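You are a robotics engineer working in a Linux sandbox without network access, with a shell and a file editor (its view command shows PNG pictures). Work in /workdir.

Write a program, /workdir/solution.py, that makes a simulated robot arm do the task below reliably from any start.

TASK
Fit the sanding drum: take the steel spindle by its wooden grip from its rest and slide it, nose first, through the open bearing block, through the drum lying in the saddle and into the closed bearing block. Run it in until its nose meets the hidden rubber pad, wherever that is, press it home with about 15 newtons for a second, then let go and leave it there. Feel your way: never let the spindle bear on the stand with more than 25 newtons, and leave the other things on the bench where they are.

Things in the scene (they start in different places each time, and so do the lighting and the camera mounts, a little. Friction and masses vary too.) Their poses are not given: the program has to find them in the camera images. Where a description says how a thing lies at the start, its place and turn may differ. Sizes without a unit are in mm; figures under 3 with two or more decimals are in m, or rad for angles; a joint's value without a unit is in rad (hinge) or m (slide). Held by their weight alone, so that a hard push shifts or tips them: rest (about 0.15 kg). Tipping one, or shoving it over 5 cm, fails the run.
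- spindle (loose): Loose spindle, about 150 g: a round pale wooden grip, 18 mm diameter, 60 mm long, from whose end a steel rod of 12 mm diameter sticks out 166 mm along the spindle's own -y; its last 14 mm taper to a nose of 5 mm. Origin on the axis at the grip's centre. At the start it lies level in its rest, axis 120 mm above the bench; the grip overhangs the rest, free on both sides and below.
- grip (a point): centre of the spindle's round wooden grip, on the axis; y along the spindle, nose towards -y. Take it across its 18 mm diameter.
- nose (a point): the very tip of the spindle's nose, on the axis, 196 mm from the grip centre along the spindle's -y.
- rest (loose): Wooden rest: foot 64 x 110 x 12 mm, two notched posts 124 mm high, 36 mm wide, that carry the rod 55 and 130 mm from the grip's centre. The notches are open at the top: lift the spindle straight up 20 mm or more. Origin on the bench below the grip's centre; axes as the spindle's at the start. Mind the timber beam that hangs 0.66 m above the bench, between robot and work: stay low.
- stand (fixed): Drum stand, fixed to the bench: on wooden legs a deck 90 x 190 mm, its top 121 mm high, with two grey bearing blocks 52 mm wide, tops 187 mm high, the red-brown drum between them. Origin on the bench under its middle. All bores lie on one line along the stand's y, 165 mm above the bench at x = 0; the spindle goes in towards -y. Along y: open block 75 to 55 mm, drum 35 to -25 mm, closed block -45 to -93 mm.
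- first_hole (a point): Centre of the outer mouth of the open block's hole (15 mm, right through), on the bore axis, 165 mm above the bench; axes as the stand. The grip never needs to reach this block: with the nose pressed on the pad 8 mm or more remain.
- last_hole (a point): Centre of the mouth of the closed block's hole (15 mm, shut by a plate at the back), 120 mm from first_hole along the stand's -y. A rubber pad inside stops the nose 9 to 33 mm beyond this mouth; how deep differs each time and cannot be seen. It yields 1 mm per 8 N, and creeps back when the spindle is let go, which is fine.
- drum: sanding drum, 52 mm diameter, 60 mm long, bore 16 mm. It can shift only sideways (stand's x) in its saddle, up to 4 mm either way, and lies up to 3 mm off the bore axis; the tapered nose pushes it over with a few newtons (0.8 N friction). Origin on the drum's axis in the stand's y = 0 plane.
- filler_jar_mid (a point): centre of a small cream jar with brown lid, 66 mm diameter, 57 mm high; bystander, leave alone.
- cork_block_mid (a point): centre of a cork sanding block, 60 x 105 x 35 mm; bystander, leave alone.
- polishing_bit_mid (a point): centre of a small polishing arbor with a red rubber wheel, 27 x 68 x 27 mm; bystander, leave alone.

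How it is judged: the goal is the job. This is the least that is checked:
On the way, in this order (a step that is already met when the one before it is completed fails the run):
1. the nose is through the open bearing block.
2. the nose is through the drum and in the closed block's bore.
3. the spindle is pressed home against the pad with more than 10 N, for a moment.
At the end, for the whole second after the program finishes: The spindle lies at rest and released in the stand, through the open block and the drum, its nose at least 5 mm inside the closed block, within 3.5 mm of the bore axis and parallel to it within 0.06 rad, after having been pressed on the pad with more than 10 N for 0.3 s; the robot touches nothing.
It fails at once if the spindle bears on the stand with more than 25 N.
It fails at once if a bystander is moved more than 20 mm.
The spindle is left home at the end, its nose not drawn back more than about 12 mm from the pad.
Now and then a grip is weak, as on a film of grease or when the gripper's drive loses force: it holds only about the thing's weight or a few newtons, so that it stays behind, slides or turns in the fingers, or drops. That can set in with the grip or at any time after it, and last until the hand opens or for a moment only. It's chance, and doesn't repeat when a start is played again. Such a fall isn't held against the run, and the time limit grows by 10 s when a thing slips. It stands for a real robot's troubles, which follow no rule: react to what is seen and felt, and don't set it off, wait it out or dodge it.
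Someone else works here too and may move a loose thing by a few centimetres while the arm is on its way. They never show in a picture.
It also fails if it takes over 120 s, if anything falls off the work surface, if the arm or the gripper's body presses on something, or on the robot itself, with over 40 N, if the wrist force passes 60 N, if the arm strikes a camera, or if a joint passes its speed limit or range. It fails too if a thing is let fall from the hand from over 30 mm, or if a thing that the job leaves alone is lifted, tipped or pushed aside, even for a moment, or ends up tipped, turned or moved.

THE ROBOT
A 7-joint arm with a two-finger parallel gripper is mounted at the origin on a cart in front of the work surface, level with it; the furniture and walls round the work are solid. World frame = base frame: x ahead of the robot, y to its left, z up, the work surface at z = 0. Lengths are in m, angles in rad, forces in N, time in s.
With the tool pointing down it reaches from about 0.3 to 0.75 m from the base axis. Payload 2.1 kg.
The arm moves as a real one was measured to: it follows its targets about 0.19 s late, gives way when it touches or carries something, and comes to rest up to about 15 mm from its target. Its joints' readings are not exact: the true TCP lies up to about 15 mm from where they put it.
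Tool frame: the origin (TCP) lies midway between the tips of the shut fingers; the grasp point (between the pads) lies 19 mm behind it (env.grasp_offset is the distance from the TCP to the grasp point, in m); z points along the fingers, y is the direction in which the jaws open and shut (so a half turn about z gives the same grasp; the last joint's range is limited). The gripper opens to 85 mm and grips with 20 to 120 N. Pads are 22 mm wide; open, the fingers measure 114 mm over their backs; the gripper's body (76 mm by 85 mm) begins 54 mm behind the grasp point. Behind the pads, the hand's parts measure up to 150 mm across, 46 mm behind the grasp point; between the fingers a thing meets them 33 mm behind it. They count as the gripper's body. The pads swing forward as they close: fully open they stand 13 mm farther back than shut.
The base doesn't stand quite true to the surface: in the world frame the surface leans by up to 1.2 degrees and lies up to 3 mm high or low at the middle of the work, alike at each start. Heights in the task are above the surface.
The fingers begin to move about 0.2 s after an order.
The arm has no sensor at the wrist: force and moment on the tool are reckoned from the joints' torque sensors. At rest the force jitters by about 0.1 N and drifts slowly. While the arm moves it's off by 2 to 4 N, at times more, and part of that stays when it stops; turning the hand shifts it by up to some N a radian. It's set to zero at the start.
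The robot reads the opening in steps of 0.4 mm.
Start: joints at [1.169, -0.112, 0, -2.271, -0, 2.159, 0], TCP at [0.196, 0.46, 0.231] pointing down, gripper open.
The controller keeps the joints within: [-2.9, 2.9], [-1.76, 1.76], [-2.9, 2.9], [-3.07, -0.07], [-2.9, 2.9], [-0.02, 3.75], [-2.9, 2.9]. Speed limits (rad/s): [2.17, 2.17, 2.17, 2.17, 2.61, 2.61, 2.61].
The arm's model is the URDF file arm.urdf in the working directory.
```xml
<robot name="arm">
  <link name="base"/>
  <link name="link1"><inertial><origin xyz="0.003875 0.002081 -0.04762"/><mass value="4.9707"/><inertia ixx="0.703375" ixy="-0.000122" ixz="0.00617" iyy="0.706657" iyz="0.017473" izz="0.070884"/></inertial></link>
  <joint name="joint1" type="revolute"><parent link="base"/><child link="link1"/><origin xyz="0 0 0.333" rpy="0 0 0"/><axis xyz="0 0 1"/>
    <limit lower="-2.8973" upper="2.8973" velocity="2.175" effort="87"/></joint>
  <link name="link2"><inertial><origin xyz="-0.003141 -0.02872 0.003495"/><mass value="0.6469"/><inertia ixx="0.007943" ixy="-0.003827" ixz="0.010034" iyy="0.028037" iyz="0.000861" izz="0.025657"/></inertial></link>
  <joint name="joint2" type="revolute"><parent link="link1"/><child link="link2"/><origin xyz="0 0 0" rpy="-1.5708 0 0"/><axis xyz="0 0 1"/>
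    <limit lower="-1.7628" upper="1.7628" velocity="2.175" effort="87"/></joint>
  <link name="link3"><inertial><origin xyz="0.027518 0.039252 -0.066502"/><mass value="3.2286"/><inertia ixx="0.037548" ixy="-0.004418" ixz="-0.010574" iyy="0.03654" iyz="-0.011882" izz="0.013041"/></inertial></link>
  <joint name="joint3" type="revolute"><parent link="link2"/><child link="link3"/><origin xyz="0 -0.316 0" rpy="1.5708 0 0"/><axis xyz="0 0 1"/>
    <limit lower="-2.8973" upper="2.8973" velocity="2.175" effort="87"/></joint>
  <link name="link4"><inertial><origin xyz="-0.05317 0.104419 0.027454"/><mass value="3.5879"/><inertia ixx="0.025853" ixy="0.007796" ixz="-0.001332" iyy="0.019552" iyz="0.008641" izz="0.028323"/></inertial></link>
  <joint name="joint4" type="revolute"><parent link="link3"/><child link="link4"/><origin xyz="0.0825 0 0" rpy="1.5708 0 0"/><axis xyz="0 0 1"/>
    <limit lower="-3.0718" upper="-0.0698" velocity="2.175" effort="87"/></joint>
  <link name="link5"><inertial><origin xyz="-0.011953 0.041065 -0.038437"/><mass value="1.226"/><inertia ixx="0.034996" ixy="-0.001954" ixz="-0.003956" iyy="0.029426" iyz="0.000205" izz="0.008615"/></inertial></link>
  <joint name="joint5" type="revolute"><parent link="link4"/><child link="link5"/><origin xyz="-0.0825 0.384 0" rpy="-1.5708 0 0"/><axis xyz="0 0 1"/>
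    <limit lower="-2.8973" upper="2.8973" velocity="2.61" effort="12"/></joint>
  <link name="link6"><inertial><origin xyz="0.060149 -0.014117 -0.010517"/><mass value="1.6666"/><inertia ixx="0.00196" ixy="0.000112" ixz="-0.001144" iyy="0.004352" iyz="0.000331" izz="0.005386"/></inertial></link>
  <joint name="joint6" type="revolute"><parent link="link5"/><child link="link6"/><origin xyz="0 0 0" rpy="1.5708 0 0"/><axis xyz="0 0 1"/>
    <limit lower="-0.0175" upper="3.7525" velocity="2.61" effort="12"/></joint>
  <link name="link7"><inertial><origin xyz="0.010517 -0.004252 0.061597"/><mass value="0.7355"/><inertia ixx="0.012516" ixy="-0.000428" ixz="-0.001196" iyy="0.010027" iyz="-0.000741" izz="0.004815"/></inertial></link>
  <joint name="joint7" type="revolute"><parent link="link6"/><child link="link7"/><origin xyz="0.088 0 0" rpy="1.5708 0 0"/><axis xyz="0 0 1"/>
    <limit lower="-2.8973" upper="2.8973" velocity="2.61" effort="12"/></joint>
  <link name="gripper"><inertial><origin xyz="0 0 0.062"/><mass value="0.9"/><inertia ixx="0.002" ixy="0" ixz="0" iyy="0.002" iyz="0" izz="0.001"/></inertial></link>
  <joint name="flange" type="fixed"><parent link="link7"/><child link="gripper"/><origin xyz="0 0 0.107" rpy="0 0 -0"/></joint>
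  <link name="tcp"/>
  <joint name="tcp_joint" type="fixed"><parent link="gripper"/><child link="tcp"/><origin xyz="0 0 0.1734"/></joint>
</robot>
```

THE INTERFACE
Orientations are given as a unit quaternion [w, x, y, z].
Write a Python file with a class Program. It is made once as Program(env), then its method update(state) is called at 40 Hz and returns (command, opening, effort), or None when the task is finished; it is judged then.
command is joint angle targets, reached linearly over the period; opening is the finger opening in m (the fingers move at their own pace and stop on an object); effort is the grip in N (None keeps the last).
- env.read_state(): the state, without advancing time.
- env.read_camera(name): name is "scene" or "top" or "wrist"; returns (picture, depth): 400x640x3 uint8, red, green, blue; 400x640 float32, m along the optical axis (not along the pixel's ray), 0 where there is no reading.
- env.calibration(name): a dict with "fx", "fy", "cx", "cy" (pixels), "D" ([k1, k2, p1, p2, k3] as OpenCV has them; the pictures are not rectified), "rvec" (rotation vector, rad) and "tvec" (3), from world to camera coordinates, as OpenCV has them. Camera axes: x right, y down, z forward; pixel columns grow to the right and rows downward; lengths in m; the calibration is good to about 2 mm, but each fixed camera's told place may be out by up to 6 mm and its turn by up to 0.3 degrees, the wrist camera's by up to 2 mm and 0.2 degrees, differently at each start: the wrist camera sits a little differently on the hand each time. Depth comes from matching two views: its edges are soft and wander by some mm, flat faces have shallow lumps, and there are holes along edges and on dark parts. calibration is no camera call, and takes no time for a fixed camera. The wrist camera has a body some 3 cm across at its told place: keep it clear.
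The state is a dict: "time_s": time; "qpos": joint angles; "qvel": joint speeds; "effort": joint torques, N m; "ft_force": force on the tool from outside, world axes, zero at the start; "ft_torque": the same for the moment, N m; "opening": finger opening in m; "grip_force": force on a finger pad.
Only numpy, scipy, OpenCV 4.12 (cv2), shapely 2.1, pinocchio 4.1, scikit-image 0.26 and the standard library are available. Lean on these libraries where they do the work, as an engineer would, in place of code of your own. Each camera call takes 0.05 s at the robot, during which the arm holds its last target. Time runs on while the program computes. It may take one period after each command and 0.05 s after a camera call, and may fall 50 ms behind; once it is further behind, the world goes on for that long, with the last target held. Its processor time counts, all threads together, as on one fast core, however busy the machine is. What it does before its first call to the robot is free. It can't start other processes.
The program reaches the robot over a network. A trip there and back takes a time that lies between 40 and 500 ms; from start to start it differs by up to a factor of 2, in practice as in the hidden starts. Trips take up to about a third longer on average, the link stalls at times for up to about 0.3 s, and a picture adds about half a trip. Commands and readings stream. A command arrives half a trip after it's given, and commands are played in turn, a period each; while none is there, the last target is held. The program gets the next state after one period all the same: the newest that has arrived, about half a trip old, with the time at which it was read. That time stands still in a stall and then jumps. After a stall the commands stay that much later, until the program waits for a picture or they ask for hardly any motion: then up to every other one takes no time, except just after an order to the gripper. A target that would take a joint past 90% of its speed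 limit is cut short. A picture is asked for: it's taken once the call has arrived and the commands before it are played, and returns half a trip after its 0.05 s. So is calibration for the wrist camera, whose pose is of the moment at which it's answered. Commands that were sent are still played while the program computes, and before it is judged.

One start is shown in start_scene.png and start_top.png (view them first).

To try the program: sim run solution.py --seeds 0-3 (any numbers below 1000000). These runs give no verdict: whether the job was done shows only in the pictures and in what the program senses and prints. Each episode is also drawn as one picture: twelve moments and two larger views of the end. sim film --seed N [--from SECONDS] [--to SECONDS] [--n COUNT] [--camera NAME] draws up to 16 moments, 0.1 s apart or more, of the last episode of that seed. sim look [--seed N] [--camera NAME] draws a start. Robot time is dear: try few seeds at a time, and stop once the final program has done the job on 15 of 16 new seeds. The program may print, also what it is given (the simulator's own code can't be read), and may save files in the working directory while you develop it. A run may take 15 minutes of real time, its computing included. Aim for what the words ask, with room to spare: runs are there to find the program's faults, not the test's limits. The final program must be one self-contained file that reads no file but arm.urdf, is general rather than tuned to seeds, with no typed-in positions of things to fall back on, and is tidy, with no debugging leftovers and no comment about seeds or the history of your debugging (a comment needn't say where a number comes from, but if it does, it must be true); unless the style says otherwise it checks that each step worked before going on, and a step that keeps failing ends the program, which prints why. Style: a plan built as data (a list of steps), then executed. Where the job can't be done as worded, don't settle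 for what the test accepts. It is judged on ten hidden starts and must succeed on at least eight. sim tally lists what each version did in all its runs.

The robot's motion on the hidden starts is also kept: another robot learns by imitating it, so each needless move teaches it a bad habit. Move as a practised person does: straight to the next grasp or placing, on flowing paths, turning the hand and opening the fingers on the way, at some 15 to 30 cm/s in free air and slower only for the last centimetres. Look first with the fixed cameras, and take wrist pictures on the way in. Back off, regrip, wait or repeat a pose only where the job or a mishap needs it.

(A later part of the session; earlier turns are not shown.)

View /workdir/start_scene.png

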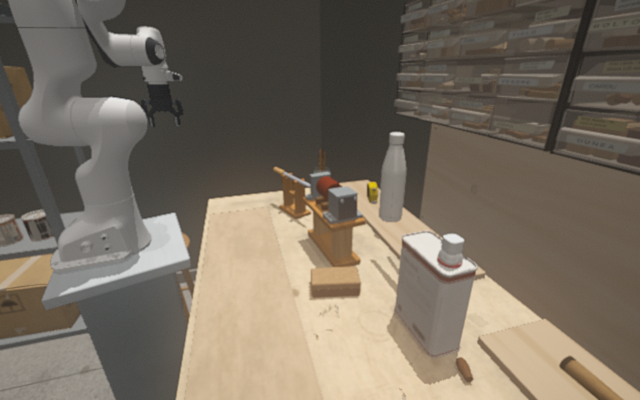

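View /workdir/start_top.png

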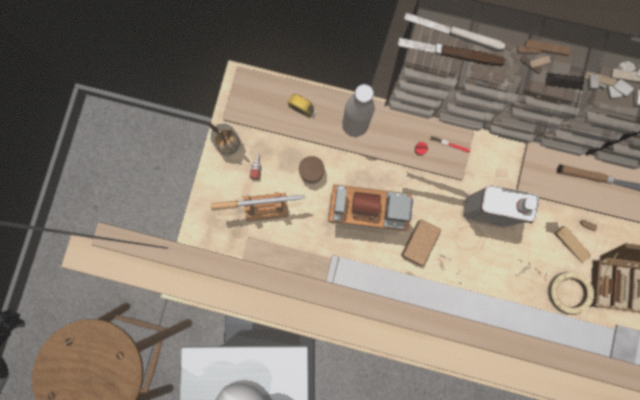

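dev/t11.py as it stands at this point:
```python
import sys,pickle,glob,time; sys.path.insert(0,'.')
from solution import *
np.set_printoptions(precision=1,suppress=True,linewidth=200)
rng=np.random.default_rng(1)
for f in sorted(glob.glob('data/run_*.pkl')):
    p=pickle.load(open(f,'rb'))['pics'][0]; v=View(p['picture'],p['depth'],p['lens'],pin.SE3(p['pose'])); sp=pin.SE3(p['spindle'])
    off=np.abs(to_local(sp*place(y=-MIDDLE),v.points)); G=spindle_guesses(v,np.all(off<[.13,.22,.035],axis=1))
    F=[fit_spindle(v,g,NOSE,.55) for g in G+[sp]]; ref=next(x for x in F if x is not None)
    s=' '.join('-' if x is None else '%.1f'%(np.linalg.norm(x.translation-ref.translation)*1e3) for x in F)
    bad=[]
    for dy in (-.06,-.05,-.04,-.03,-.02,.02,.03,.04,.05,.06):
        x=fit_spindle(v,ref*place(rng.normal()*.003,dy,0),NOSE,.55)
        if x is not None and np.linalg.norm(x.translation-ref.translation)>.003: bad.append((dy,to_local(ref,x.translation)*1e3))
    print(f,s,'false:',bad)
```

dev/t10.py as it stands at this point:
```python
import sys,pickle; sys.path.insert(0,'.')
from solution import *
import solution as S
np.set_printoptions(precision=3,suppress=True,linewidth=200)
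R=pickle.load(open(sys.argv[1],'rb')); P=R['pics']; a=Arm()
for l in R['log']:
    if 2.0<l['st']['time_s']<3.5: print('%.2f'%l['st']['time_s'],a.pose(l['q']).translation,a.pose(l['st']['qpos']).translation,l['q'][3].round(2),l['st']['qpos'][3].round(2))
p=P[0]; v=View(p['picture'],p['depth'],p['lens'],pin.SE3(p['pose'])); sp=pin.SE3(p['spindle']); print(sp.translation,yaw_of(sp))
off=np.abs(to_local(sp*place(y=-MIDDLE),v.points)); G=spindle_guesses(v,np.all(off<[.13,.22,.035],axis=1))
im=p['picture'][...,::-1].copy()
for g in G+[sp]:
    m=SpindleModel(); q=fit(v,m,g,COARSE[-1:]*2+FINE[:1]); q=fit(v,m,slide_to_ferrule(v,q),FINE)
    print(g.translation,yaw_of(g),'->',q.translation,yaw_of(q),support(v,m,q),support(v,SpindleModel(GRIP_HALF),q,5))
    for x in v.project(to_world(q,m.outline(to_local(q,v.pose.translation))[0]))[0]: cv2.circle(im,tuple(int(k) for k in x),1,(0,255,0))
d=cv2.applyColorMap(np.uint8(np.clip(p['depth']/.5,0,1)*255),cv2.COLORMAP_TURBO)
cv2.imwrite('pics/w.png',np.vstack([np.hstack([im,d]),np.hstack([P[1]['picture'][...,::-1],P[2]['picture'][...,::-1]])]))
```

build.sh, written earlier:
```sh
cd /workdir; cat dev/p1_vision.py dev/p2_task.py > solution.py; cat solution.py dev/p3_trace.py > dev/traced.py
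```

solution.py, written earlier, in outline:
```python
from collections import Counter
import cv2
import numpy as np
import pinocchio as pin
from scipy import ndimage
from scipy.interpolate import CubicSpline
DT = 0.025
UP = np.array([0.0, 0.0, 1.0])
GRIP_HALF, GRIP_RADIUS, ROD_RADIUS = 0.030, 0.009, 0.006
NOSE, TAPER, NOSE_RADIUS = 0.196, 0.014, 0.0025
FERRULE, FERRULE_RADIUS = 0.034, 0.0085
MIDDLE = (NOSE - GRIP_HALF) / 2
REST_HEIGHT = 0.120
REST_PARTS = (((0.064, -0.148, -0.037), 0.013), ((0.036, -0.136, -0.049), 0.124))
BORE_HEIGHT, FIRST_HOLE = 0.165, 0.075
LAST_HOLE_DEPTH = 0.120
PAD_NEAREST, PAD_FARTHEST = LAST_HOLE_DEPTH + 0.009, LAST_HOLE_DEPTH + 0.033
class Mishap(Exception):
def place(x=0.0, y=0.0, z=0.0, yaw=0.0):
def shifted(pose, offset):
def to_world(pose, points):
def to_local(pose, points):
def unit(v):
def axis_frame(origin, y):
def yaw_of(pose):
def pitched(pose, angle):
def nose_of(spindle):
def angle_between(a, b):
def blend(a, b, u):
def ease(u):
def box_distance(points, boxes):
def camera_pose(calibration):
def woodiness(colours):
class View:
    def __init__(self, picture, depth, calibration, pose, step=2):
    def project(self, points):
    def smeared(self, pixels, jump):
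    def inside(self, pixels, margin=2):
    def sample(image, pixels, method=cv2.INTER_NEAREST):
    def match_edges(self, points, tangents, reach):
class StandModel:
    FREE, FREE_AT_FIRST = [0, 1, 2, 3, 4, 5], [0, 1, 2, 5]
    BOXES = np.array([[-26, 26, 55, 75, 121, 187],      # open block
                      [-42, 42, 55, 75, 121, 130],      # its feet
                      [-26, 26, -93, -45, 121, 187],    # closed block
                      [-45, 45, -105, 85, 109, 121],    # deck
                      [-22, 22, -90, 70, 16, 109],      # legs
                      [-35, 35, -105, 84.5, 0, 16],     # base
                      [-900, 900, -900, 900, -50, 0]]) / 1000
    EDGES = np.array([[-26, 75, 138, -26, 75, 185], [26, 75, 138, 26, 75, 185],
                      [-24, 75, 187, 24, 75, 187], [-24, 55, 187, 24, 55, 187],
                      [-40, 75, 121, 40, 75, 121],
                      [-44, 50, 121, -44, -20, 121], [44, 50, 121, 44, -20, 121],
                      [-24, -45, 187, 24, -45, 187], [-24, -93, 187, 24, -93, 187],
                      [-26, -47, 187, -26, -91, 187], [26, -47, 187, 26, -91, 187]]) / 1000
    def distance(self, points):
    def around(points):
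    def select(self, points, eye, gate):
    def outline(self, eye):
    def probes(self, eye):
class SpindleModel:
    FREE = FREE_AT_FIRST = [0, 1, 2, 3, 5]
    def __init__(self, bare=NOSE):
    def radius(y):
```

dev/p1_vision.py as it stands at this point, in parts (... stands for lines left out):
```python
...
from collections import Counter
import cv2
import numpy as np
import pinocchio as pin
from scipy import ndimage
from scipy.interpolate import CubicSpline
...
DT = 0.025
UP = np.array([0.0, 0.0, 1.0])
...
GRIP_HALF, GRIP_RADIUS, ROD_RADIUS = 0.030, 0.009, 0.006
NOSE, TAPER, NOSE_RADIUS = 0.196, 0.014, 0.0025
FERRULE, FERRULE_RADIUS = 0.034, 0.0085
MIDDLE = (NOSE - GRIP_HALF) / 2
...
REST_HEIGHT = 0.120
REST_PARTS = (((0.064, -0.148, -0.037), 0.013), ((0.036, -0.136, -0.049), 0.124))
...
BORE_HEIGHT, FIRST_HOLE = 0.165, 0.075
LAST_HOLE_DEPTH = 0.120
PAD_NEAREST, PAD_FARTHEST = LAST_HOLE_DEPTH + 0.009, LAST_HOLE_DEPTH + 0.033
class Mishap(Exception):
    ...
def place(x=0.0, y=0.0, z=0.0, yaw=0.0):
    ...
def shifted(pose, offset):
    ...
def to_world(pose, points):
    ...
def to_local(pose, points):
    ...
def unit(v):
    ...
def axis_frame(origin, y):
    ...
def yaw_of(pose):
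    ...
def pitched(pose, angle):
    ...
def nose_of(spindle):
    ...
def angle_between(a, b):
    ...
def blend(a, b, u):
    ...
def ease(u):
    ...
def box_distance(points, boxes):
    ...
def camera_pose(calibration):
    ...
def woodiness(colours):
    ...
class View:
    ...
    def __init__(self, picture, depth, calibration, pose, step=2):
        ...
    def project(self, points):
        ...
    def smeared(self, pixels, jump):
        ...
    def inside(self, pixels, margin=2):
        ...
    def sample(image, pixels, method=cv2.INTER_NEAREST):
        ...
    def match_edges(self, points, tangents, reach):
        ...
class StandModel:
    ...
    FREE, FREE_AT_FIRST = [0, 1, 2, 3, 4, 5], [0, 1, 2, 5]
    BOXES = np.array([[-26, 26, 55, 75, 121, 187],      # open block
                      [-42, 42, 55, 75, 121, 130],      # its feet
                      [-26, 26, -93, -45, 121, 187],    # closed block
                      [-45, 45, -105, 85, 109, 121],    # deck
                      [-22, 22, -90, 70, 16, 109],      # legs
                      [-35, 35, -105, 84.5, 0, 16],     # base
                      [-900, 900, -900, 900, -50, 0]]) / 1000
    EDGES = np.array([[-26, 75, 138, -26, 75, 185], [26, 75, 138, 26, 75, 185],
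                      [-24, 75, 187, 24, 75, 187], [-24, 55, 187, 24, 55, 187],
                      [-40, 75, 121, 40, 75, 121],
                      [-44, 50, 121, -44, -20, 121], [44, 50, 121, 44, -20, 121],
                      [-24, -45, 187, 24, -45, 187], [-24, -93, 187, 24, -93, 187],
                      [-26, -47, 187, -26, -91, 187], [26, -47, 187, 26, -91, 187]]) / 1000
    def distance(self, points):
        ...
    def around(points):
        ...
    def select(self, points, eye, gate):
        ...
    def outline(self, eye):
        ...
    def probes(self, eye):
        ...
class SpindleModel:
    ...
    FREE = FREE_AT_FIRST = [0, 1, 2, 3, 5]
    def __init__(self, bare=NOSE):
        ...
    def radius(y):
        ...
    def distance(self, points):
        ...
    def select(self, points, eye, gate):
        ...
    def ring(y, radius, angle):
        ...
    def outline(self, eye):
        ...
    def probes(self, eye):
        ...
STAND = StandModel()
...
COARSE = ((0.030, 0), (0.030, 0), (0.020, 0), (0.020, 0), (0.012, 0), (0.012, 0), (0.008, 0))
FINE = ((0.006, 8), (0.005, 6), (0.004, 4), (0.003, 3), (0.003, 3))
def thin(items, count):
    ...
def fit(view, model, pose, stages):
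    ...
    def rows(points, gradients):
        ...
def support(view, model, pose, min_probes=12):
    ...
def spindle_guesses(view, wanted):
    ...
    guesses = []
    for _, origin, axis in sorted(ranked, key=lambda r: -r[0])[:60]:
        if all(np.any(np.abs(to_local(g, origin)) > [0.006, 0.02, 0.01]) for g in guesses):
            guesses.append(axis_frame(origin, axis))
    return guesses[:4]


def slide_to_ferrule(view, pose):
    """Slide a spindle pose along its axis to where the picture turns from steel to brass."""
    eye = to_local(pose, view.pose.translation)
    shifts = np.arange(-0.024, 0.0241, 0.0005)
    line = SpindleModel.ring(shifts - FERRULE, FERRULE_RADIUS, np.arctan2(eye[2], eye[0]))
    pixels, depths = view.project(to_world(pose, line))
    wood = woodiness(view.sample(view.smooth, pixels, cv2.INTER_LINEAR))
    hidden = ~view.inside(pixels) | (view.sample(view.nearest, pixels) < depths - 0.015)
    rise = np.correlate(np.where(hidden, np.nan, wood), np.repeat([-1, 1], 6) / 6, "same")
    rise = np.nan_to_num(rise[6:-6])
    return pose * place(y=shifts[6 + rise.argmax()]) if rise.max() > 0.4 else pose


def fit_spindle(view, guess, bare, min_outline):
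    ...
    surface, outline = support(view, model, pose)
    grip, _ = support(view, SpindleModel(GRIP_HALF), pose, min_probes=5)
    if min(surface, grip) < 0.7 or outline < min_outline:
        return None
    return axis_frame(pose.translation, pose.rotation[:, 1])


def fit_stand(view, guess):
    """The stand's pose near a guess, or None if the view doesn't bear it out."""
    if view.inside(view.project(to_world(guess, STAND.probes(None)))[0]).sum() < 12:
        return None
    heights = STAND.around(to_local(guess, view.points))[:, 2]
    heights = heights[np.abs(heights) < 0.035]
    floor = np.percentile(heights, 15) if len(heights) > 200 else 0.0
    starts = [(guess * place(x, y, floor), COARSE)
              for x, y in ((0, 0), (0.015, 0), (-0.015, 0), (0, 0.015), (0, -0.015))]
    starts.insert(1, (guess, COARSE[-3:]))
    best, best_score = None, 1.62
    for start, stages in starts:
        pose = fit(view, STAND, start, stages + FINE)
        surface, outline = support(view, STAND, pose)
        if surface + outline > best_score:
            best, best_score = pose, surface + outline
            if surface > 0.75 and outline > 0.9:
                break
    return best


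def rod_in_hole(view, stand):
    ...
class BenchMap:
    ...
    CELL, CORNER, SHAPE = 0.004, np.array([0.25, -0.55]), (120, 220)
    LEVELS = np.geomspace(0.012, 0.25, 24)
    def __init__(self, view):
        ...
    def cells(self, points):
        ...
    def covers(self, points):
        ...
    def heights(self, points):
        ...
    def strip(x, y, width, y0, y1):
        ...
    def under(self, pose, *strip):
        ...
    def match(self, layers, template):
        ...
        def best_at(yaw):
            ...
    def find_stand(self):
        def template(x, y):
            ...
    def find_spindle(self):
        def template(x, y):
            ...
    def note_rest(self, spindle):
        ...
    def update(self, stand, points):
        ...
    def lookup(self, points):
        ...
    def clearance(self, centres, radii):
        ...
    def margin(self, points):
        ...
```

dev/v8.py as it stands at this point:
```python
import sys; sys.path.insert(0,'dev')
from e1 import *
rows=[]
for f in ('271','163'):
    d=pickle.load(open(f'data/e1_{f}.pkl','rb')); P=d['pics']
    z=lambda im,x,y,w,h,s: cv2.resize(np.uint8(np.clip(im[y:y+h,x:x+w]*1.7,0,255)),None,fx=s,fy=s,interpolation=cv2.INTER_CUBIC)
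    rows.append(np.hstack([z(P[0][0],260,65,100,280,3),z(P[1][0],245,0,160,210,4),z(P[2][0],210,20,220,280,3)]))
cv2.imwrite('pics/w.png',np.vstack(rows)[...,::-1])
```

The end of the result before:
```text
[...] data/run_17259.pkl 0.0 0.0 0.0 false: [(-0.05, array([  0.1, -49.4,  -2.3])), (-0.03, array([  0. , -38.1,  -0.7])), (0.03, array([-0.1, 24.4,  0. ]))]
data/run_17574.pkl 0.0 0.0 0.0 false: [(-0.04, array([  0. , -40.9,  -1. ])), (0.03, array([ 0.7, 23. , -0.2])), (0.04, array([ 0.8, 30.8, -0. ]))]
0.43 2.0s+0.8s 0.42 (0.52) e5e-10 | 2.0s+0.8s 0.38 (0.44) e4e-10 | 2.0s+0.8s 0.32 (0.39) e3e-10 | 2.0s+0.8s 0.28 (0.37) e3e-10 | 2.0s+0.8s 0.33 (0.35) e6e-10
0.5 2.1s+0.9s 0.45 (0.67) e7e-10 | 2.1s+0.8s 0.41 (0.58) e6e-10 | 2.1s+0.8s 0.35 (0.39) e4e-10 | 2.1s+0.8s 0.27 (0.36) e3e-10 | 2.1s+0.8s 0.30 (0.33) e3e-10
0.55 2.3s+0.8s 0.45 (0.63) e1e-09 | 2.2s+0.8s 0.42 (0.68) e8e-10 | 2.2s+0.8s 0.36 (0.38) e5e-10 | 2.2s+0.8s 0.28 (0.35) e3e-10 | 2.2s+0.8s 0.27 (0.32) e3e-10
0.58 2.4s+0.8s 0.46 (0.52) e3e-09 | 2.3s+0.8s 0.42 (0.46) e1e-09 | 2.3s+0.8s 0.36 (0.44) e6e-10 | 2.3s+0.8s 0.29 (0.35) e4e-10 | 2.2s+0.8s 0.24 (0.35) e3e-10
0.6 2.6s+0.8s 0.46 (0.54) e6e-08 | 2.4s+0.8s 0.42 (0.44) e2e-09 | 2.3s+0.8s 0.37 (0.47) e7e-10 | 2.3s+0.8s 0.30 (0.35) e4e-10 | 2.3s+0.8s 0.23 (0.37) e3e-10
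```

```bash
cd /workdir && cat > dev/t12.py <<'E'
import sys,pickle,glob,time; sys.path.insert(0,'.')
from solution import *
np.set_printoptions(precision=2,suppress=True,linewidth=200)
class Env: grasp_offset=.0187
def col(view,pose):
    eye = to_local(pose, view.pose.translation); out=[]
    for ys in (np.linspace(-.028,-.018,8),np.linspace(-.048,-.038,8)):
        line=SpindleModel.ring(ys,SpindleModel.radius(ys),np.arctan2(eye[2],eye[0]))
        px,d=view.project(to_world(pose,line)); w=woodiness(view.sample(view.smooth,px,cv2.INTER_LINEAR))
        vis=view.inside(px)&(view.sample(view.nearest,px)>d-.015)
        out.append('%.2f/%d'%(np.median(w),vis.sum()))
    return ' '.join(out)
for f in sorted(glob.glob('data/run_*.pkl')):
    row=[]
    for p in pickle.load(open(f,'rb'))['pics']:
        j=Job(Env()); j.view=v=View(p['picture'],p['depth'],p['lens'],pin.SE3(p['pose'])); j.stand=pin.SE3(p['stand'])
        g=pin.SE3(p['hand'])*pin.SE3(p['hold']) if p['hold'] is not None else pin.SE3(p['spindle'])
        x=j.see_spindle([g],.2)
        row.append(p['tag'][:3]+' '+('-' if x is None else col(v,x)))
    print(f[9:14],' | '.join(row))
E
python dev/t12.py
```

```text
13836 app 1.00/8 0.00/8 | lif 1.00/8 0.00/8 | car - | set 1.00/8 0.00/8 | lif - | app 1.00/8 0.00/8 | lif 1.00/8 0.00/8 | car 1.00/8 0.00/8 | pre 1.00/8 0.00/6 | ins 1.00/8 0.00/8
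14229 app 1.00/8 0.00/8 | lif 1.00/8 0.00/8 | car 1.00/8 0.00/8 | pre 1.00/8 0.00/8 | ins 1.00/8 0.00/8
14314 app 1.00/8 0.00/8 | lif -
14682 app 1.00/8 0.00/8 | lif 1.00/8 0.00/8 | car 1.00/8 0.00/8 | pre 1.00/8 0.00/8 | ins 1.00/8 0.00/8
14729 app - | lif 1.00/8 0.00/8 | car 1.00/8 0.00/8 | pre 1.00/8 0.00/8 | rel 0.98/8 0.00/8
14794 app 1.00/8 0.00/8 | lif 1.00/8 0.00/8 | set - | set - | lif 1.00/8 0.00/8 | car 1.00/8 0.00/8 | pre 1.00/8 0.00/8 | ins 1.00/8 0.00/8
14995 app 1.00/8 0.00/8 | lif 1.00/8 0.00/8 | car 1.00/8 0.00/8 | set - | sea - | app 1.00/8 0.00/8 | lif 1.00/8 0.00/8 | car 1.00/8 0.00/8 | pre 1.00/8 0.00/8 | ins 1.00/8 0.00/8
15114 app 1.00/8 0.00/8 | lif 1.00/8 0.00/8 | car 1.00/8 0.00/8 | pre 1.00/8 0.00/8 | set 1.00/8 0.00/8 | set 1.00/8 0.00/8 | gra 1.00/8 0.00/8 | pre 1.00/8 0.00/8 | ins 1.00/8 0.00/8
15725 app - | lif 1.00/8 0.00/8 | car 1.00/8 0.00/8 | set 1.00/8 0.00/8 | set 1.00/8 0.00/8 | gra 1.00/8 0.00/8 | pre 1.00/8 0.00/8 | ins 1.00/8 0.00/8
16089 app 1.00/8 0.00/8 | lif - | set - | set 1.00/8 0.00/8 | lif - | set - | set 1.00/8 0.00/8 | lif 1.00/8 0.00/8 | set 1.00/8 0.00/8 | set 1.00/8 0.00/8 | lif 1.00/8 0.00/8 | car 1.00/8 0.00/8 | pre 1.00/8 0.00/8 | ins 1.00/8 0.00/8
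16481 app 1.00/8 0.00/8 | sea 1.00/8 0.00/8 | app 1.00/8 0.00/8 | lif 1.00/8 0.00/8 | car 1.00/8 0.00/8 | pre 1.00/8 0.00/8 | ins 1.00/8 0.00/8
17197 app 1.00/8 0.00/8 | lif 1.00/8 0.00/8 | car 1.00/8 0.00/8 | set - | set 1.00/8 0.00/8 | lif 1.00/8 0.00/8 | car 1.00/8 0.00/8 | pre 1.00/8 0.00/8 | ins 1.00/8 0.00/8
17259 app 1.00/8 0.00/8 | ope - | lif 1.00/8 0.00/8 | car 1.00/8 0.00/8 | car 1.00/8 0.00/8 | pre 1.00/8 0.00/8 | ins 1.00/8 0.00/8
17574 app 1.00/8 0.00/8 | lif 1.00/8 0.00/8 | set - | sea - | sea 0.88/8 0.00/8
```

```bash
cd /workdir && python dev/t12.py > /tmp/before.txt; python - <<'E'
s=open('dev/p1_vision.py').read()
old=s[s.index('def slide_to_ferrule('):s.index('def fit_stand(')]
new='''def wood_along(view, pose, stations):
    """The woodiness seen at some stations along a spindle; NaN where it is out of sight."""
    eye = to_local(pose, view.pose.translation)
    line = SpindleModel.ring(stations, FERRULE_RADIUS, np.arctan2(eye[2], eye[0]))
    pixels, depths = view.project(to_world(pose, line))
    hidden = ~view.inside(pixels) | (view.sample(view.nearest, pixels) < depths - 0.015)
    return np.where(hidden, np.nan, woodiness(view.sample(view.smooth, pixels, cv2.INTER_LINEAR)))


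def slide_to_ferrule(view, pose):
    """Slide a spindle pose along its axis to where the picture turns from steel to brass."""
    shifts = np.arange(-0.024, 0.0241, 0.0005)
    rise = np.correlate(wood_along(view, pose, shifts - FERRULE), np.repeat([-1, 1], 6) / 6, "same")
    rise = np.nan_to_num(rise[6:-6])
    return pose * place(y=shifts[6 + rise.argmax()]) if rise.max() > 0.4 else pose


def fit_spindle(view, guess, bare, min_outline):
    """The spindle's pose near a guess, or None if the view doesn't bear it out."""
    model = SpindleModel(bare)
    pose = fit(view, model, guess, COARSE[-1:] * 2 + FINE[:1])
    pose = fit(view, model, slide_to_ferrule(view, pose), FINE)
    surface, outline = support(view, model, pose)
    grip, _ = support(view, SpindleModel(GRIP_HALF), pose, min_probes=5)
    span = np.linspace(0.006, 0.014, 7)
    on_rod, on_grip = wood_along(view, pose, np.array([-span, span]) - FERRULE)
    miscoloured = np.mean(on_rod > 0.5) > 0.5 or np.mean(on_grip > 0.5) < 0.5
    if min(surface, grip) < 0.7 or outline < min_outline or miscoloured:
        return None
    return axis_frame(pose.translation, pose.rotation[:, 1])


'''
open('dev/p1_vision.py','w').write(s.replace(old,new))
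E
sh dev/build.sh; python dev/t12.py > /tmp/after.txt; diff /tmp/before.txt /tmp/after.txt && echo same; python dev/t11.py
sed -i 's/shifts = np.arange(-0.024, 0.0241, 0.0005)/shifts = np.arange(-0.045, 0.0451, 0.0005)/' dev/p1_vision.py; sh dev/build.sh;  python dev/t12.py > /tmp/after.txt; diff /tmp/before.txt /tmp/after.txt; python dev/t11.py
```

```text
same
data/run_13836.pkl 0.0 0.1 0.1 - 0.1 false: []
data/run_14229.pkl 0.0 0.0 0.0 0.0 false: []
data/run_14314.pkl 0.0 0.0 0.0 0.0 false: []
data/run_14682.pkl 0.0 0.1 0.1 false: []
data/run_14729.pkl 0.0 0.1 - - false: []
data/run_14794.pkl 0.0 0.0 0.0 0.0 false: []
data/run_14995.pkl 0.0 0.0 0.0 - 0.0 false: []
data/run_15114.pkl 0.0 0.0 0.0 0.0 false: []
data/run_15725.pkl 0.0 0.1 - false: []
data/run_16089.pkl 0.0 0.0 0.0 - 0.0 false: []
data/run_16481.pkl - 0.0 0.1 false: []
data/run_17197.pkl 0.0 0.0 0.0 false: []
data/run_17259.pkl 0.0 0.0 0.0 false: []
data/run_17574.pkl 0.0 0.0 0.0 false: []
13c13
< 17259 app 1.00/8 0.00/8 | ope - | lif 1.00/8 0.00/8 | car 1.00/8 0.00/8 | car 1.00/8 0.00/8 | pre 1.00/8 0.00/8 | ins 1.00/8 0.00/8
---
> 17259 app 1.00/8 0.00/8 | ope 1.00/8 0.00/8 | lif 1.00/8 0.00/8 | car 1.00/8 0.00/8 | car 1.00/8 0.00/8 | pre 1.00/8 0.00/8 | ins 1.00/8 0.00/8
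data/run_13836.pkl 0.0 0.1 0.1 - 0.1 false: []
data/run_14229.pkl 0.0 0.0 0.0 0.0 false: []
data/run_14314.pkl 0.0 0.0 0.0 0.0 false: []
data/run_14682.pkl 0.0 0.1 0.1 false: []
data/run_14729.pkl 0.0 0.1 0.1 - false: []
data/run_14794.pkl 0.0 0.0 0.0 0.0 false: []
data/run_14995.pkl 0.0 0.0 0.0 0.0 0.0 false: []
data/run_15114.pkl 0.0 0.0 0.0 0.0 false: []
data/run_15725.pkl 0.0 0.1 - false: []
data/run_16089.pkl 0.0 0.0 0.0 0.0 0.0 false: []
data/run_16481.pkl - 0.0 0.1 false: []
data/run_17197.pkl 0.0 0.0 0.0 false: []
data/run_17259.pkl 0.0 0.0 0.0 false: []
data/run_17574.pkl 0.0 0.0 0.0 false: []
```

```bash
cd /workdir && sim run dev/traced.py --seeds 31 | cut -c1-160; python dev/t10.py data/run_16481.pkl | tail -4; sim run solution.py --seeds 200-203 | cut -c1-220; sim tally | tail -1
```

```text
seed 31: ran (17.76 s, 0.55 s of it while the program computed)
  peaks (forces smoothed over 0.04 s; joint_speed as a share of its limit): {'wrist_N': 16.41, 'joint_speed': 0.44}
  printed:
    0.00 survey 
    0.72 approach 
    3.31 grasp shift [-5.3  3.4 10. ] at [535.8 165.1 130. ] yaw -0.25
    4.86 lift nose [ 45.  227.9 -46.3] axis [252.5   0.   -5.4] hold [  -0.7    0.6  -15.4  343.4   -1.3 -939.2]
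    5.74 carry nose [ 44.  229.1 -15.5] axis [252.7   0.   -0.6] hold [   0.1   -1.3  -14.4  339.2    1.2 -940.7]
    7.92 insert nose [-3.  23.   3.8] axis [3.3 0.  5.7] hold [   0.1   -1.4  -14.3  338.    -0.1 -941.1]
    12.85 press nose [  -1.2 -154.2   -0.9] axis [ 1.2  0.  -2. ] hold [   0.1   -1.4  -14.3  338.    -0.1 -941.1]
    Pressed home with 15.8 to 16.4 N, 33.1 mm inside the closed block.
    14.48 release nose [   1.6 -153.2    3. ] axis [  1.2   0.  -19.6] hold [   0.2   -1.3  -15.4  352.4    3.7 -935.8]
    15.92 inspect 
    Left 30.7 mm inside the closed block.
    16.29  
    data/run_16481.pkl
seed 31 drawn, picture: /workdir/pics/film_74_31.png
1 run
[0.541 0.162 0.12 ] -0.2815926535897906
[0.538 0.158 0.133] -0.2796007729407513 -> [0.536 0.165 0.13 ] -0.25236584850532545 (np.float64(0.9180327868852459), np.float64(0.9338235294117647)) (np.float64(1.0), np.float64(0.8333333333333334))
[0.532 0.159 0.134] -0.24469713815806088 -> [0.536 0.165 0.13 ] -0.25235456175179094 (np.float64(0.9180327868852459), np.float64(0.9338235294117647)) (np.float64(1.0), np.float64(0.8333333333333334))
[0.541 0.162 0.12 ] -0.2815926535897906 -> [0.536 0.165 0.13 ] -0.25237315828671764 (np.float64(0.9180327868852459), np.float64(0.9338235294117647)) (np.float64(1.0), np.float64(0.8333333333333334))
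seed 200: ran (19.75 s, 0.66 s of it while the program computed)
  peaks (forces smoothed over 0.04 s; joint_speed as a share of its limit): {'wrist_N': 16.07, 'joint_speed': 0.32}
  printed:
    Trouble in lift: the spindle has turned in the fingers.
    Pressed home with 13.2 to 15.2 N, 28.8 mm inside the closed block.
    Left 26.3 mm inside the closed block.
seed 201: ran (21.57 s, 0.64 s of it while the program computed)
  peaks (forces smoothed over 0.04 s; joint_speed as a share of its limit): {'wrist_N': 14.72, 'joint_speed': 0.4}
  printed:
    Trouble in lift: the grip has gone weak.
    Pressed home with 15.1 to 15.6 N, 21.6 mm inside the closed block.
    Left 19.3 mm inside the closed block.
seed 202: ran (15.95 s, 0.57 s of it while the program computed)
  peaks (forces smoothed over 0.04 s; joint_speed as a share of its limit): {'wrist_N': 15.51, 'joint_speed': 0.41}
  printed:
    Pressed home with 13.6 to 15.2 N, 22.6 mm inside the closed block.
    Left 20.5 mm inside the closed block.
seed 203: ran (16.69 s, 0.54 s of it while the program computed)
  peaks (forces smoothed over 0.04 s; joint_speed as a share of its limit): {'wrist_N': 15.45, 'joint_speed': 0.29}
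  printed:
    Pressed home with 15.6 to 16.2 N, 17.5 mm inside the closed block.
    Left 14.9 mm inside the closed block.
seed 200 drawn, picture: /workdir/pics/film_78_200.png
seed 201 drawn, picture: /workdir/pics/film_78_201.png
seed 202 drawn, picture: /workdir/pics/film_78_202.png
seed 203 drawn, picture: /workdir/pics/film_78_203.png
4 run
version 25, solution.py as it stands: 4 runs, on seeds 200-203; peak wrist force 16 N, highest fall 8 mm, largest shift of a thing to be left alone 1 mm
```

```bash
cd /workdir && sim film --seed 200 --from 4.5 --to 10.5 --n 16 --camera wrist; sim film --seed 201 --from 4.5 --to 11 --n 16 --camera wrist
```

```text
picture: /workdir/pics/part_5_200.png
picture: /workdir/pics/part_6_201.png
```

View /workdir/pics/part_5_200.png

View /workdir/pics/part_6_201.png

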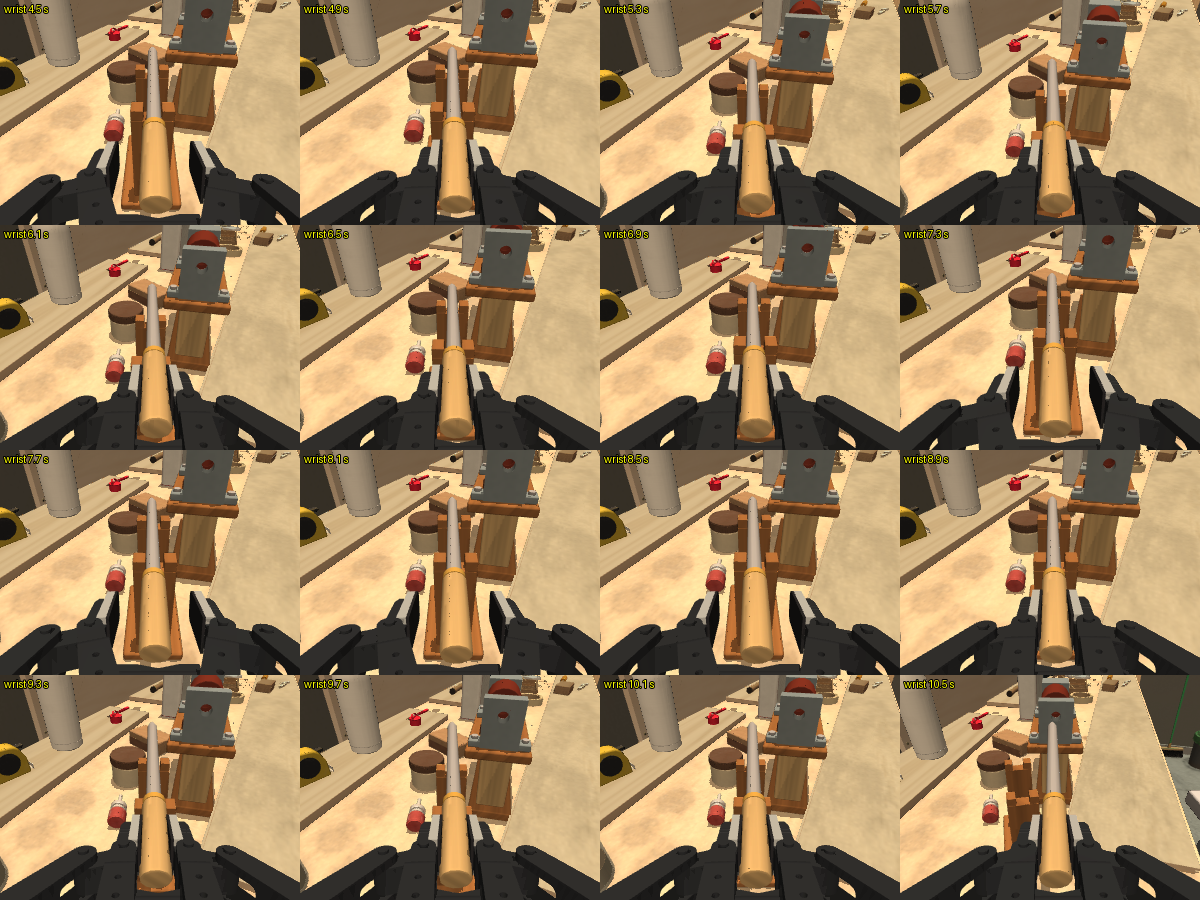

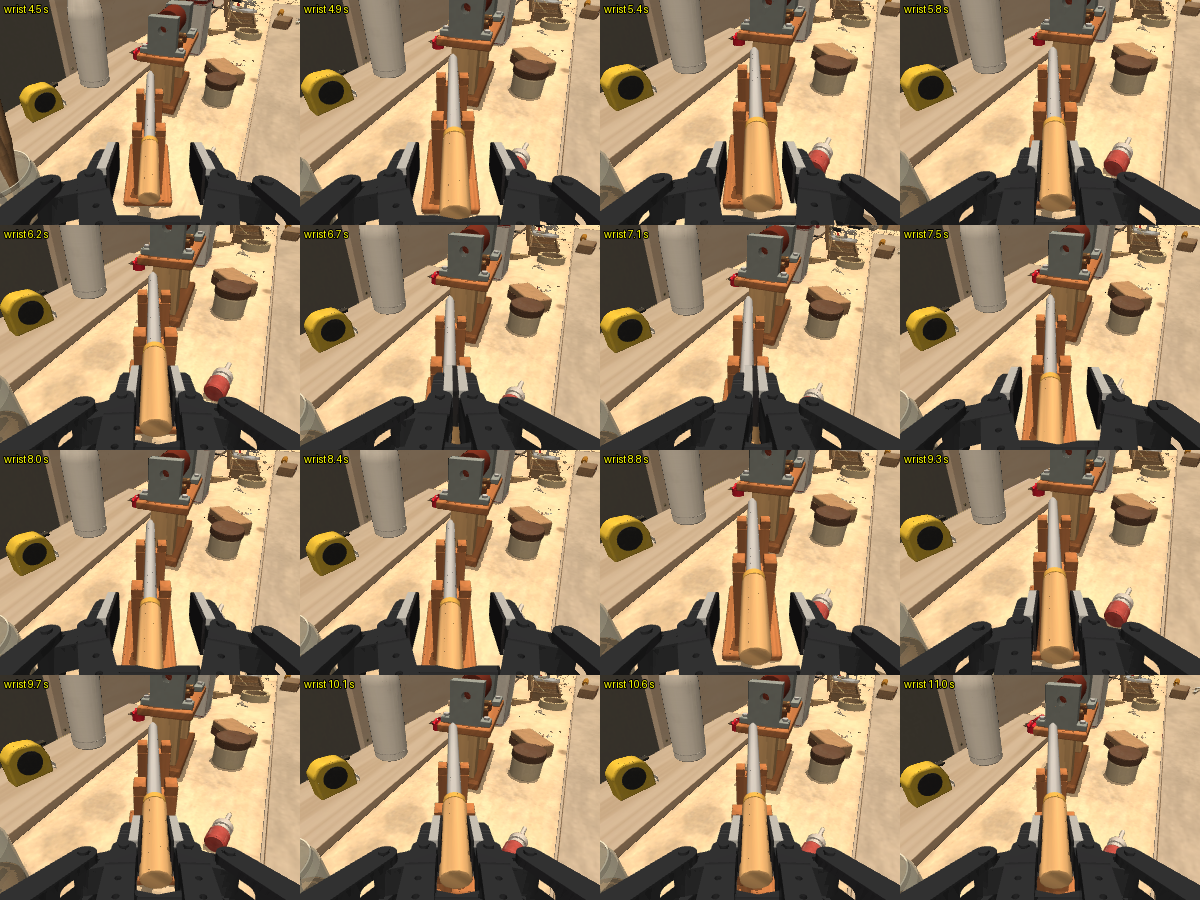

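```bash
cd /workdir && sim run solution.py --seeds 204-207 | cut -c1-220; sim tally | tail -1
```

```text
seed 204: ran (16.05 s, 0.82 s of it while the program computed)
  peaks (forces smoothed over 0.04 s; joint_speed as a share of its limit): {'wrist_N': 15.8, 'joint_speed': 0.43}
  printed:
    Pressed home with 14.4 to 15.5 N, 14.8 mm inside the closed block.
    Left 12.9 mm inside the closed block.
seed 205: ran (16.9 s, 0.72 s of it while the program computed)
  peaks (forces smoothed over 0.04 s; joint_speed as a share of its limit): {'wrist_N': 16.05, 'joint_speed': 0.39}
  printed:
    Pressed home with 14.4 to 15.7 N, 20.6 mm inside the closed block.
    Left 18.5 mm inside the closed block.
seed 206: ran (17.64 s, 0.53 s of it while the program computed)
  peaks (forces smoothed over 0.04 s; joint_speed as a share of its limit): {'wrist_N': 15.67, 'joint_speed': 0.33}
  printed:
    Pressed home with 15.4 to 16.0 N, 30.5 mm inside the closed block.
    Left 28.0 mm inside the closed block.
seed 207: ran (16.23 s, 0.49 s of it while the program computed)
  peaks (forces smoothed over 0.04 s; joint_speed as a share of its limit): {'wrist_N': 16.29, 'joint_speed': 0.37}
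  printed:
    Pressed home with 15.4 to 16.1 N, 24.5 mm inside the closed block.
    Left 21.5 mm inside the closed block.
seed 204 drawn, picture: /workdir/pics/film_82_204.png
seed 205 drawn, picture: /workdir/pics/film_82_205.png
seed 206 drawn, picture: /workdir/pics/film_82_206.png
seed 207 drawn, picture: /workdir/pics/film_82_207.png
4 run
version 25, solution.py as it stands: 8 runs, on seeds 200-207; peak wrist force 16 N, highest fall 8 mm, largest shift of a thing to be left alone 1 mm
```

```bash
cd /workdir && sim run solution.py --seeds 208-211 | cut -c1-220; sim tally | tail -1
```

```text
seed 208: ran (17.43 s, 0.45 s of it while the program computed)
  peaks (forces smoothed over 0.04 s; joint_speed as a share of its limit): {'wrist_N': 16.07, 'joint_speed': 0.29}
  printed:
    Pressed home with 15.0 to 15.5 N, 32.3 mm inside the closed block.
    Left 30.8 mm inside the closed block.
seed 209: ran (16.89 s, 0.55 s of it while the program computed)
  peaks (forces smoothed over 0.04 s; joint_speed as a share of its limit): {'wrist_N': 15.39, 'joint_speed': 0.35}
  printed:
    Pressed home with 13.5 to 15.3 N, 27.9 mm inside the closed block.
    Left 25.1 mm inside the closed block.
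seed 210: ran (16.1 s, 0.47 s of it while the program computed)
  peaks (forces smoothed over 0.04 s; joint_speed as a share of its limit): {'wrist_N': 14.93, 'joint_speed': 0.33}
  printed:
    Pressed home with 14.0 to 15.5 N, 33.0 mm inside the closed block.
    Left 31.2 mm inside the closed block.
seed 211: ran (16.88 s, 0.62 s of it while the program computed)
  peaks (forces smoothed over 0.04 s; joint_speed as a share of its limit): {'wrist_N': 16.53, 'joint_speed': 0.39}
  printed:
    Pressed home with 15.5 to 15.8 N, 23.6 mm inside the closed block.
    Left 21.2 mm inside the closed block.
seed 208 drawn, picture: /workdir/pics/film_86_208.png
seed 209 drawn, picture: /workdir/pics/film_86_209.png
seed 210 drawn, picture: /workdir/pics/film_86_210.png
seed 211 drawn, picture: /workdir/pics/film_86_211.png
4 run
version 25, solution.py as it stands: 12 runs, on seeds 200-211; peak wrist force 16 N, highest fall 8 mm, largest shift of a thing to be left alone 1 mm
```

```bash
cd /workdir && sim run solution.py --seeds 212-215 | cut -c1-220; sim tally | tail -1
```

```text
seed 212: ran (16.5 s, 0.59 s of it while the program computed)
  peaks (forces smoothed over 0.04 s; joint_speed as a share of its limit): {'wrist_N': 16.09, 'joint_speed': 0.27}
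  printed:
    Pressed home with 14.7 to 15.8 N, 34.9 mm inside the closed block.
    Left 32.7 mm inside the closed block.
seed 213: ran (17.31 s, 0.7 s of it while the program computed)
  peaks (forces smoothed over 0.04 s; joint_speed as a share of its limit): {'wrist_N': 15.57, 'joint_speed': 0.33}
  printed:
    Pressed home with 13.7 to 15.2 N, 36.7 mm inside the closed block.
    Left 34.1 mm inside the closed block.
seed 214: ran (15.72 s, 0.48 s of it while the program computed)
  peaks (forces smoothed over 0.04 s; joint_speed as a share of its limit): {'wrist_N': 15.79, 'joint_speed': 0.31}
  printed:
    Pressed home with 14.3 to 15.8 N, 26.4 mm inside the closed block.
    Left 24.1 mm inside the closed block.
seed 215: ran (16.08 s, 0.38 s of it while the program computed)
  peaks (forces smoothed over 0.04 s; joint_speed as a share of its limit): {'wrist_N': 16.1, 'joint_speed': 0.32}
  printed:
    Pressed home with 13.1 to 15.3 N, 20.6 mm inside the closed block.
    Left 18.2 mm inside the closed block.
seed 212 drawn, picture: /workdir/pics/film_90_212.png
seed 213 drawn, picture: /workdir/pics/film_90_213.png
seed 214 drawn, picture: /workdir/pics/film_90_214.png
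seed 215 drawn, picture: /workdir/pics/film_90_215.png
4 run
version 25, solution.py as it stands: 16 runs, on seeds 200-215; peak wrist force 16 N, highest fall 8 mm, largest shift of a thing to be left alone 1 mm
```

```bash
cd /workdir && python - <<'E'
import cv2,glob,numpy as np
t=[]
for s in range(200,216):
    im=cv2.imread(glob.glob(f'pics/film_*_{s}.png')[0])[675:]
    a=cv2.resize(im[20:450,130:470],(170,215)); b=cv2.resize(im[140:355,700:1080],(380,215)); x=np.hstack([a,b]); cv2.putText(x,str(s),(3,18),0,.6,(0,255,255),2); t.append(x)
t+= [np.zeros_like(t[0])]*2
cv2.imwrite('pics/w.png',np.vstack([np.hstack(t[i:i+3]) for i in range(0,18,3)]))
E
sim tally; grep -niE "seed|debug|todo|pickle|open\(" solution.py; wc -l solution.py; awk 'length>100' solution.py | wc -l; python - <<'E'
import ast,re
s=open('/workdir/solution.py').read(); t=ast.parse(s)
names={n.name for n in ast.walk(t) if isinstance(n,(ast.FunctionDef,ast.ClassDef))}|{n.id for n in ast.walk(t) if isinstance(n,ast.Name) and n.id.isupper()}
print([n for n in names if len(re.findall(r'\b'+n+r'\b',s))<2])
E
```

View /workdir/pics/w.png

```text
versions 1-13: 31 runs
version 14, dev/faulty.py: 1 runs, on seeds 8; peak wrist force 16 N, highest fall 0 mm, largest shift of a thing to be left alone 0 mm
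version 15, dev/faulty.py: 1 runs, on seeds 11; peak wrist force 16 N, highest fall 1 mm, largest shift of a thing to be left alone 0 mm
version 16, dev/faulty.py: 1 runs, on seeds 1; peak wrist force 3 N, highest fall 120 mm, largest shift of a thing to be left alone 14 mm
version 17, dev/faulty.py: 1 runs, on seeds 3; peak wrist force 8 N, highest fall 774 mm, largest shift of a thing to be left alone 162 mm
version 18, dev/faulty.py: 1 runs, on seeds 1; peak wrist force 16 N, highest fall 107 mm, largest shift of a thing to be left alone 15 mm
version 19, dev/faulty.py: 1 runs, on seeds 3; peak wrist force 15 N, highest fall 10 mm, largest shift of a thing to be left alone 0 mm
version 20, dev/faulty.py: 1 runs, on seeds 12; peak wrist force 16 N, highest fall 0 mm, largest shift of a thing to be left alone 0 mm
version 21, solution.py: 8 runs, on seeds 100-107; peak wrist force 17 N, highest fall 1 mm, largest shift of a thing to be left alone 1 mm
version 22, dev/survey.py: 26 runs, on seeds 20-43,103,106; peak wrist force 0 N, highest fall 0 mm, largest shift of a thing to be left alone 0 mm
version 23, dev/traced.py: 1 runs, on seeds 31; peak wrist force 17 N, highest fall 0 mm, largest shift of a thing to be left alone 0 mm
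version 24, dev/traced.py: 1 runs, on seeds 31; peak wrist force 16 N, highest fall 0 mm, largest shift of a thing to be left alone 3 mm
version 25, solution.py as it stands: 16 runs, on seeds 200-215; peak wrist force 16 N, highest fall 8 mm, largest shift of a thing to be left alone 1 mm
1252 solution.py
0
['Program']
```

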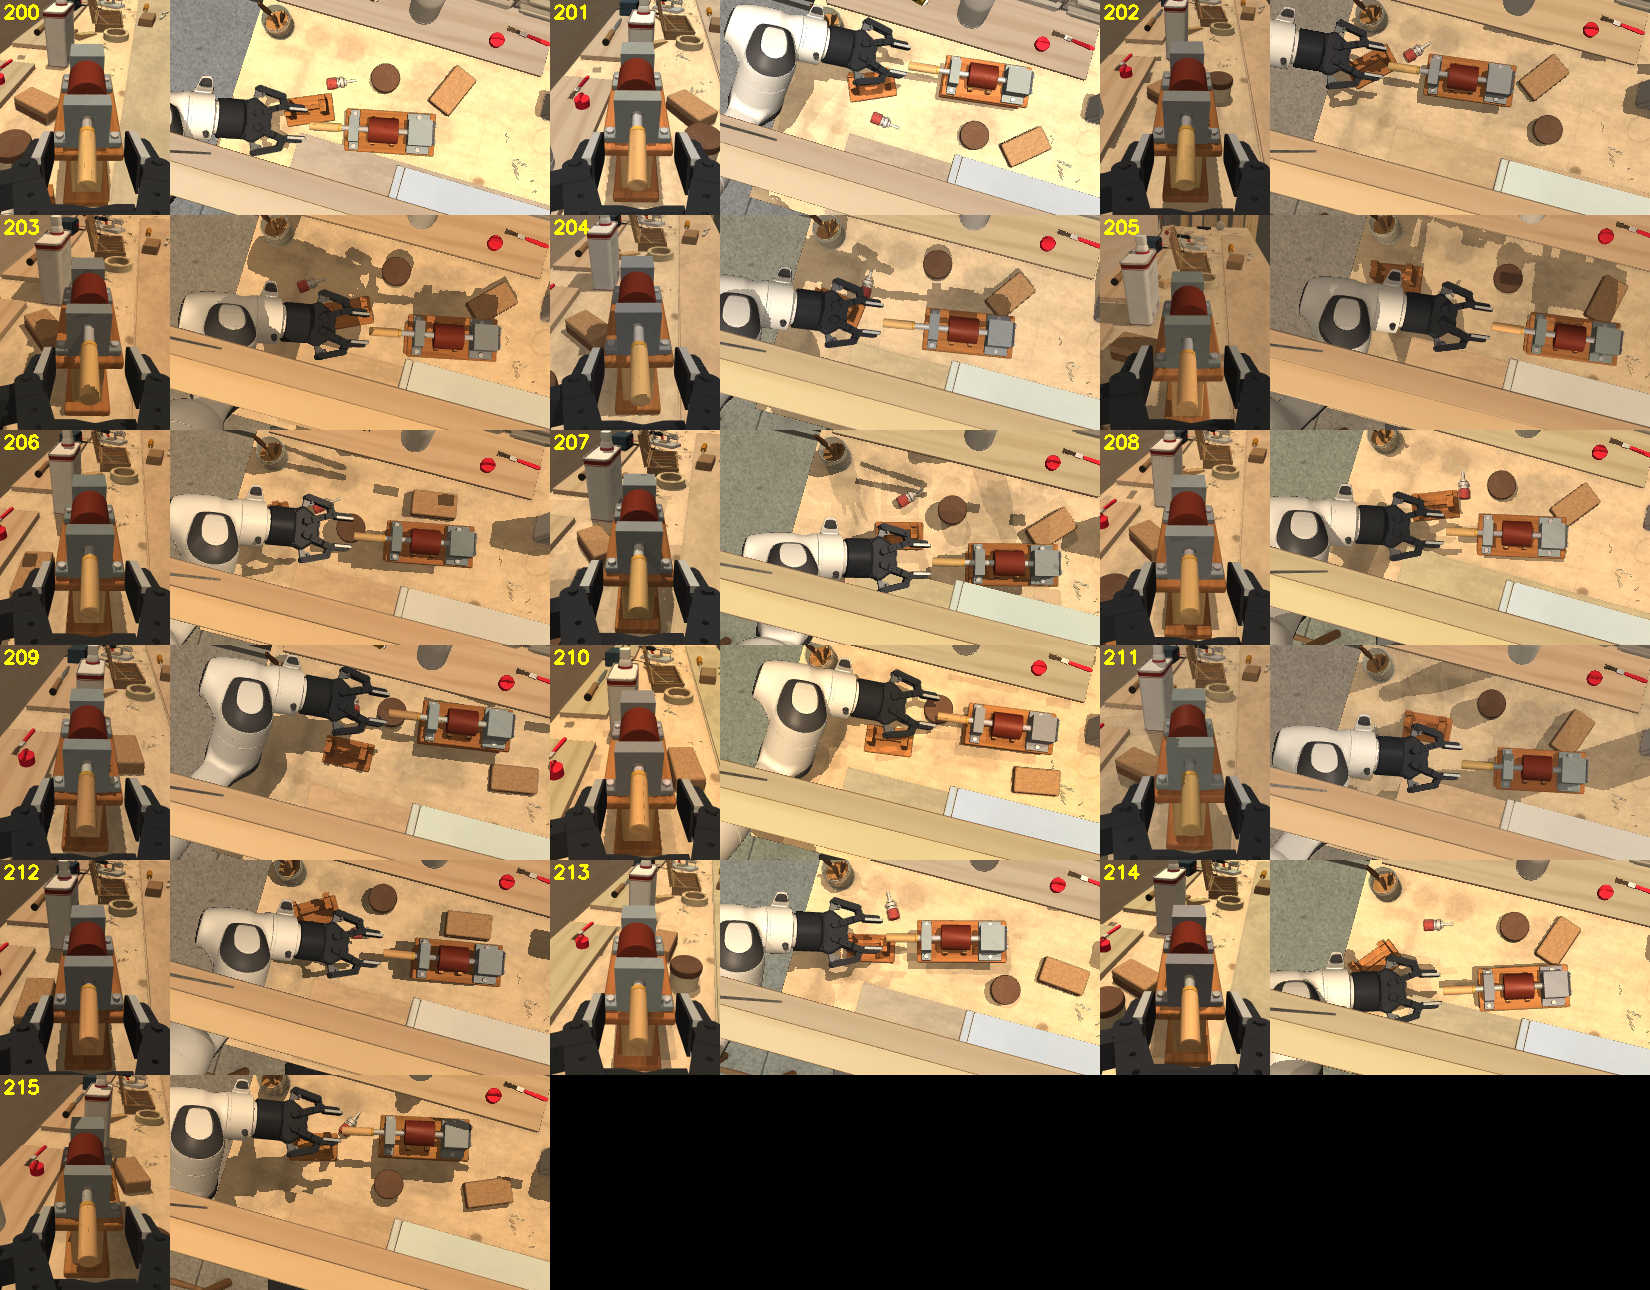

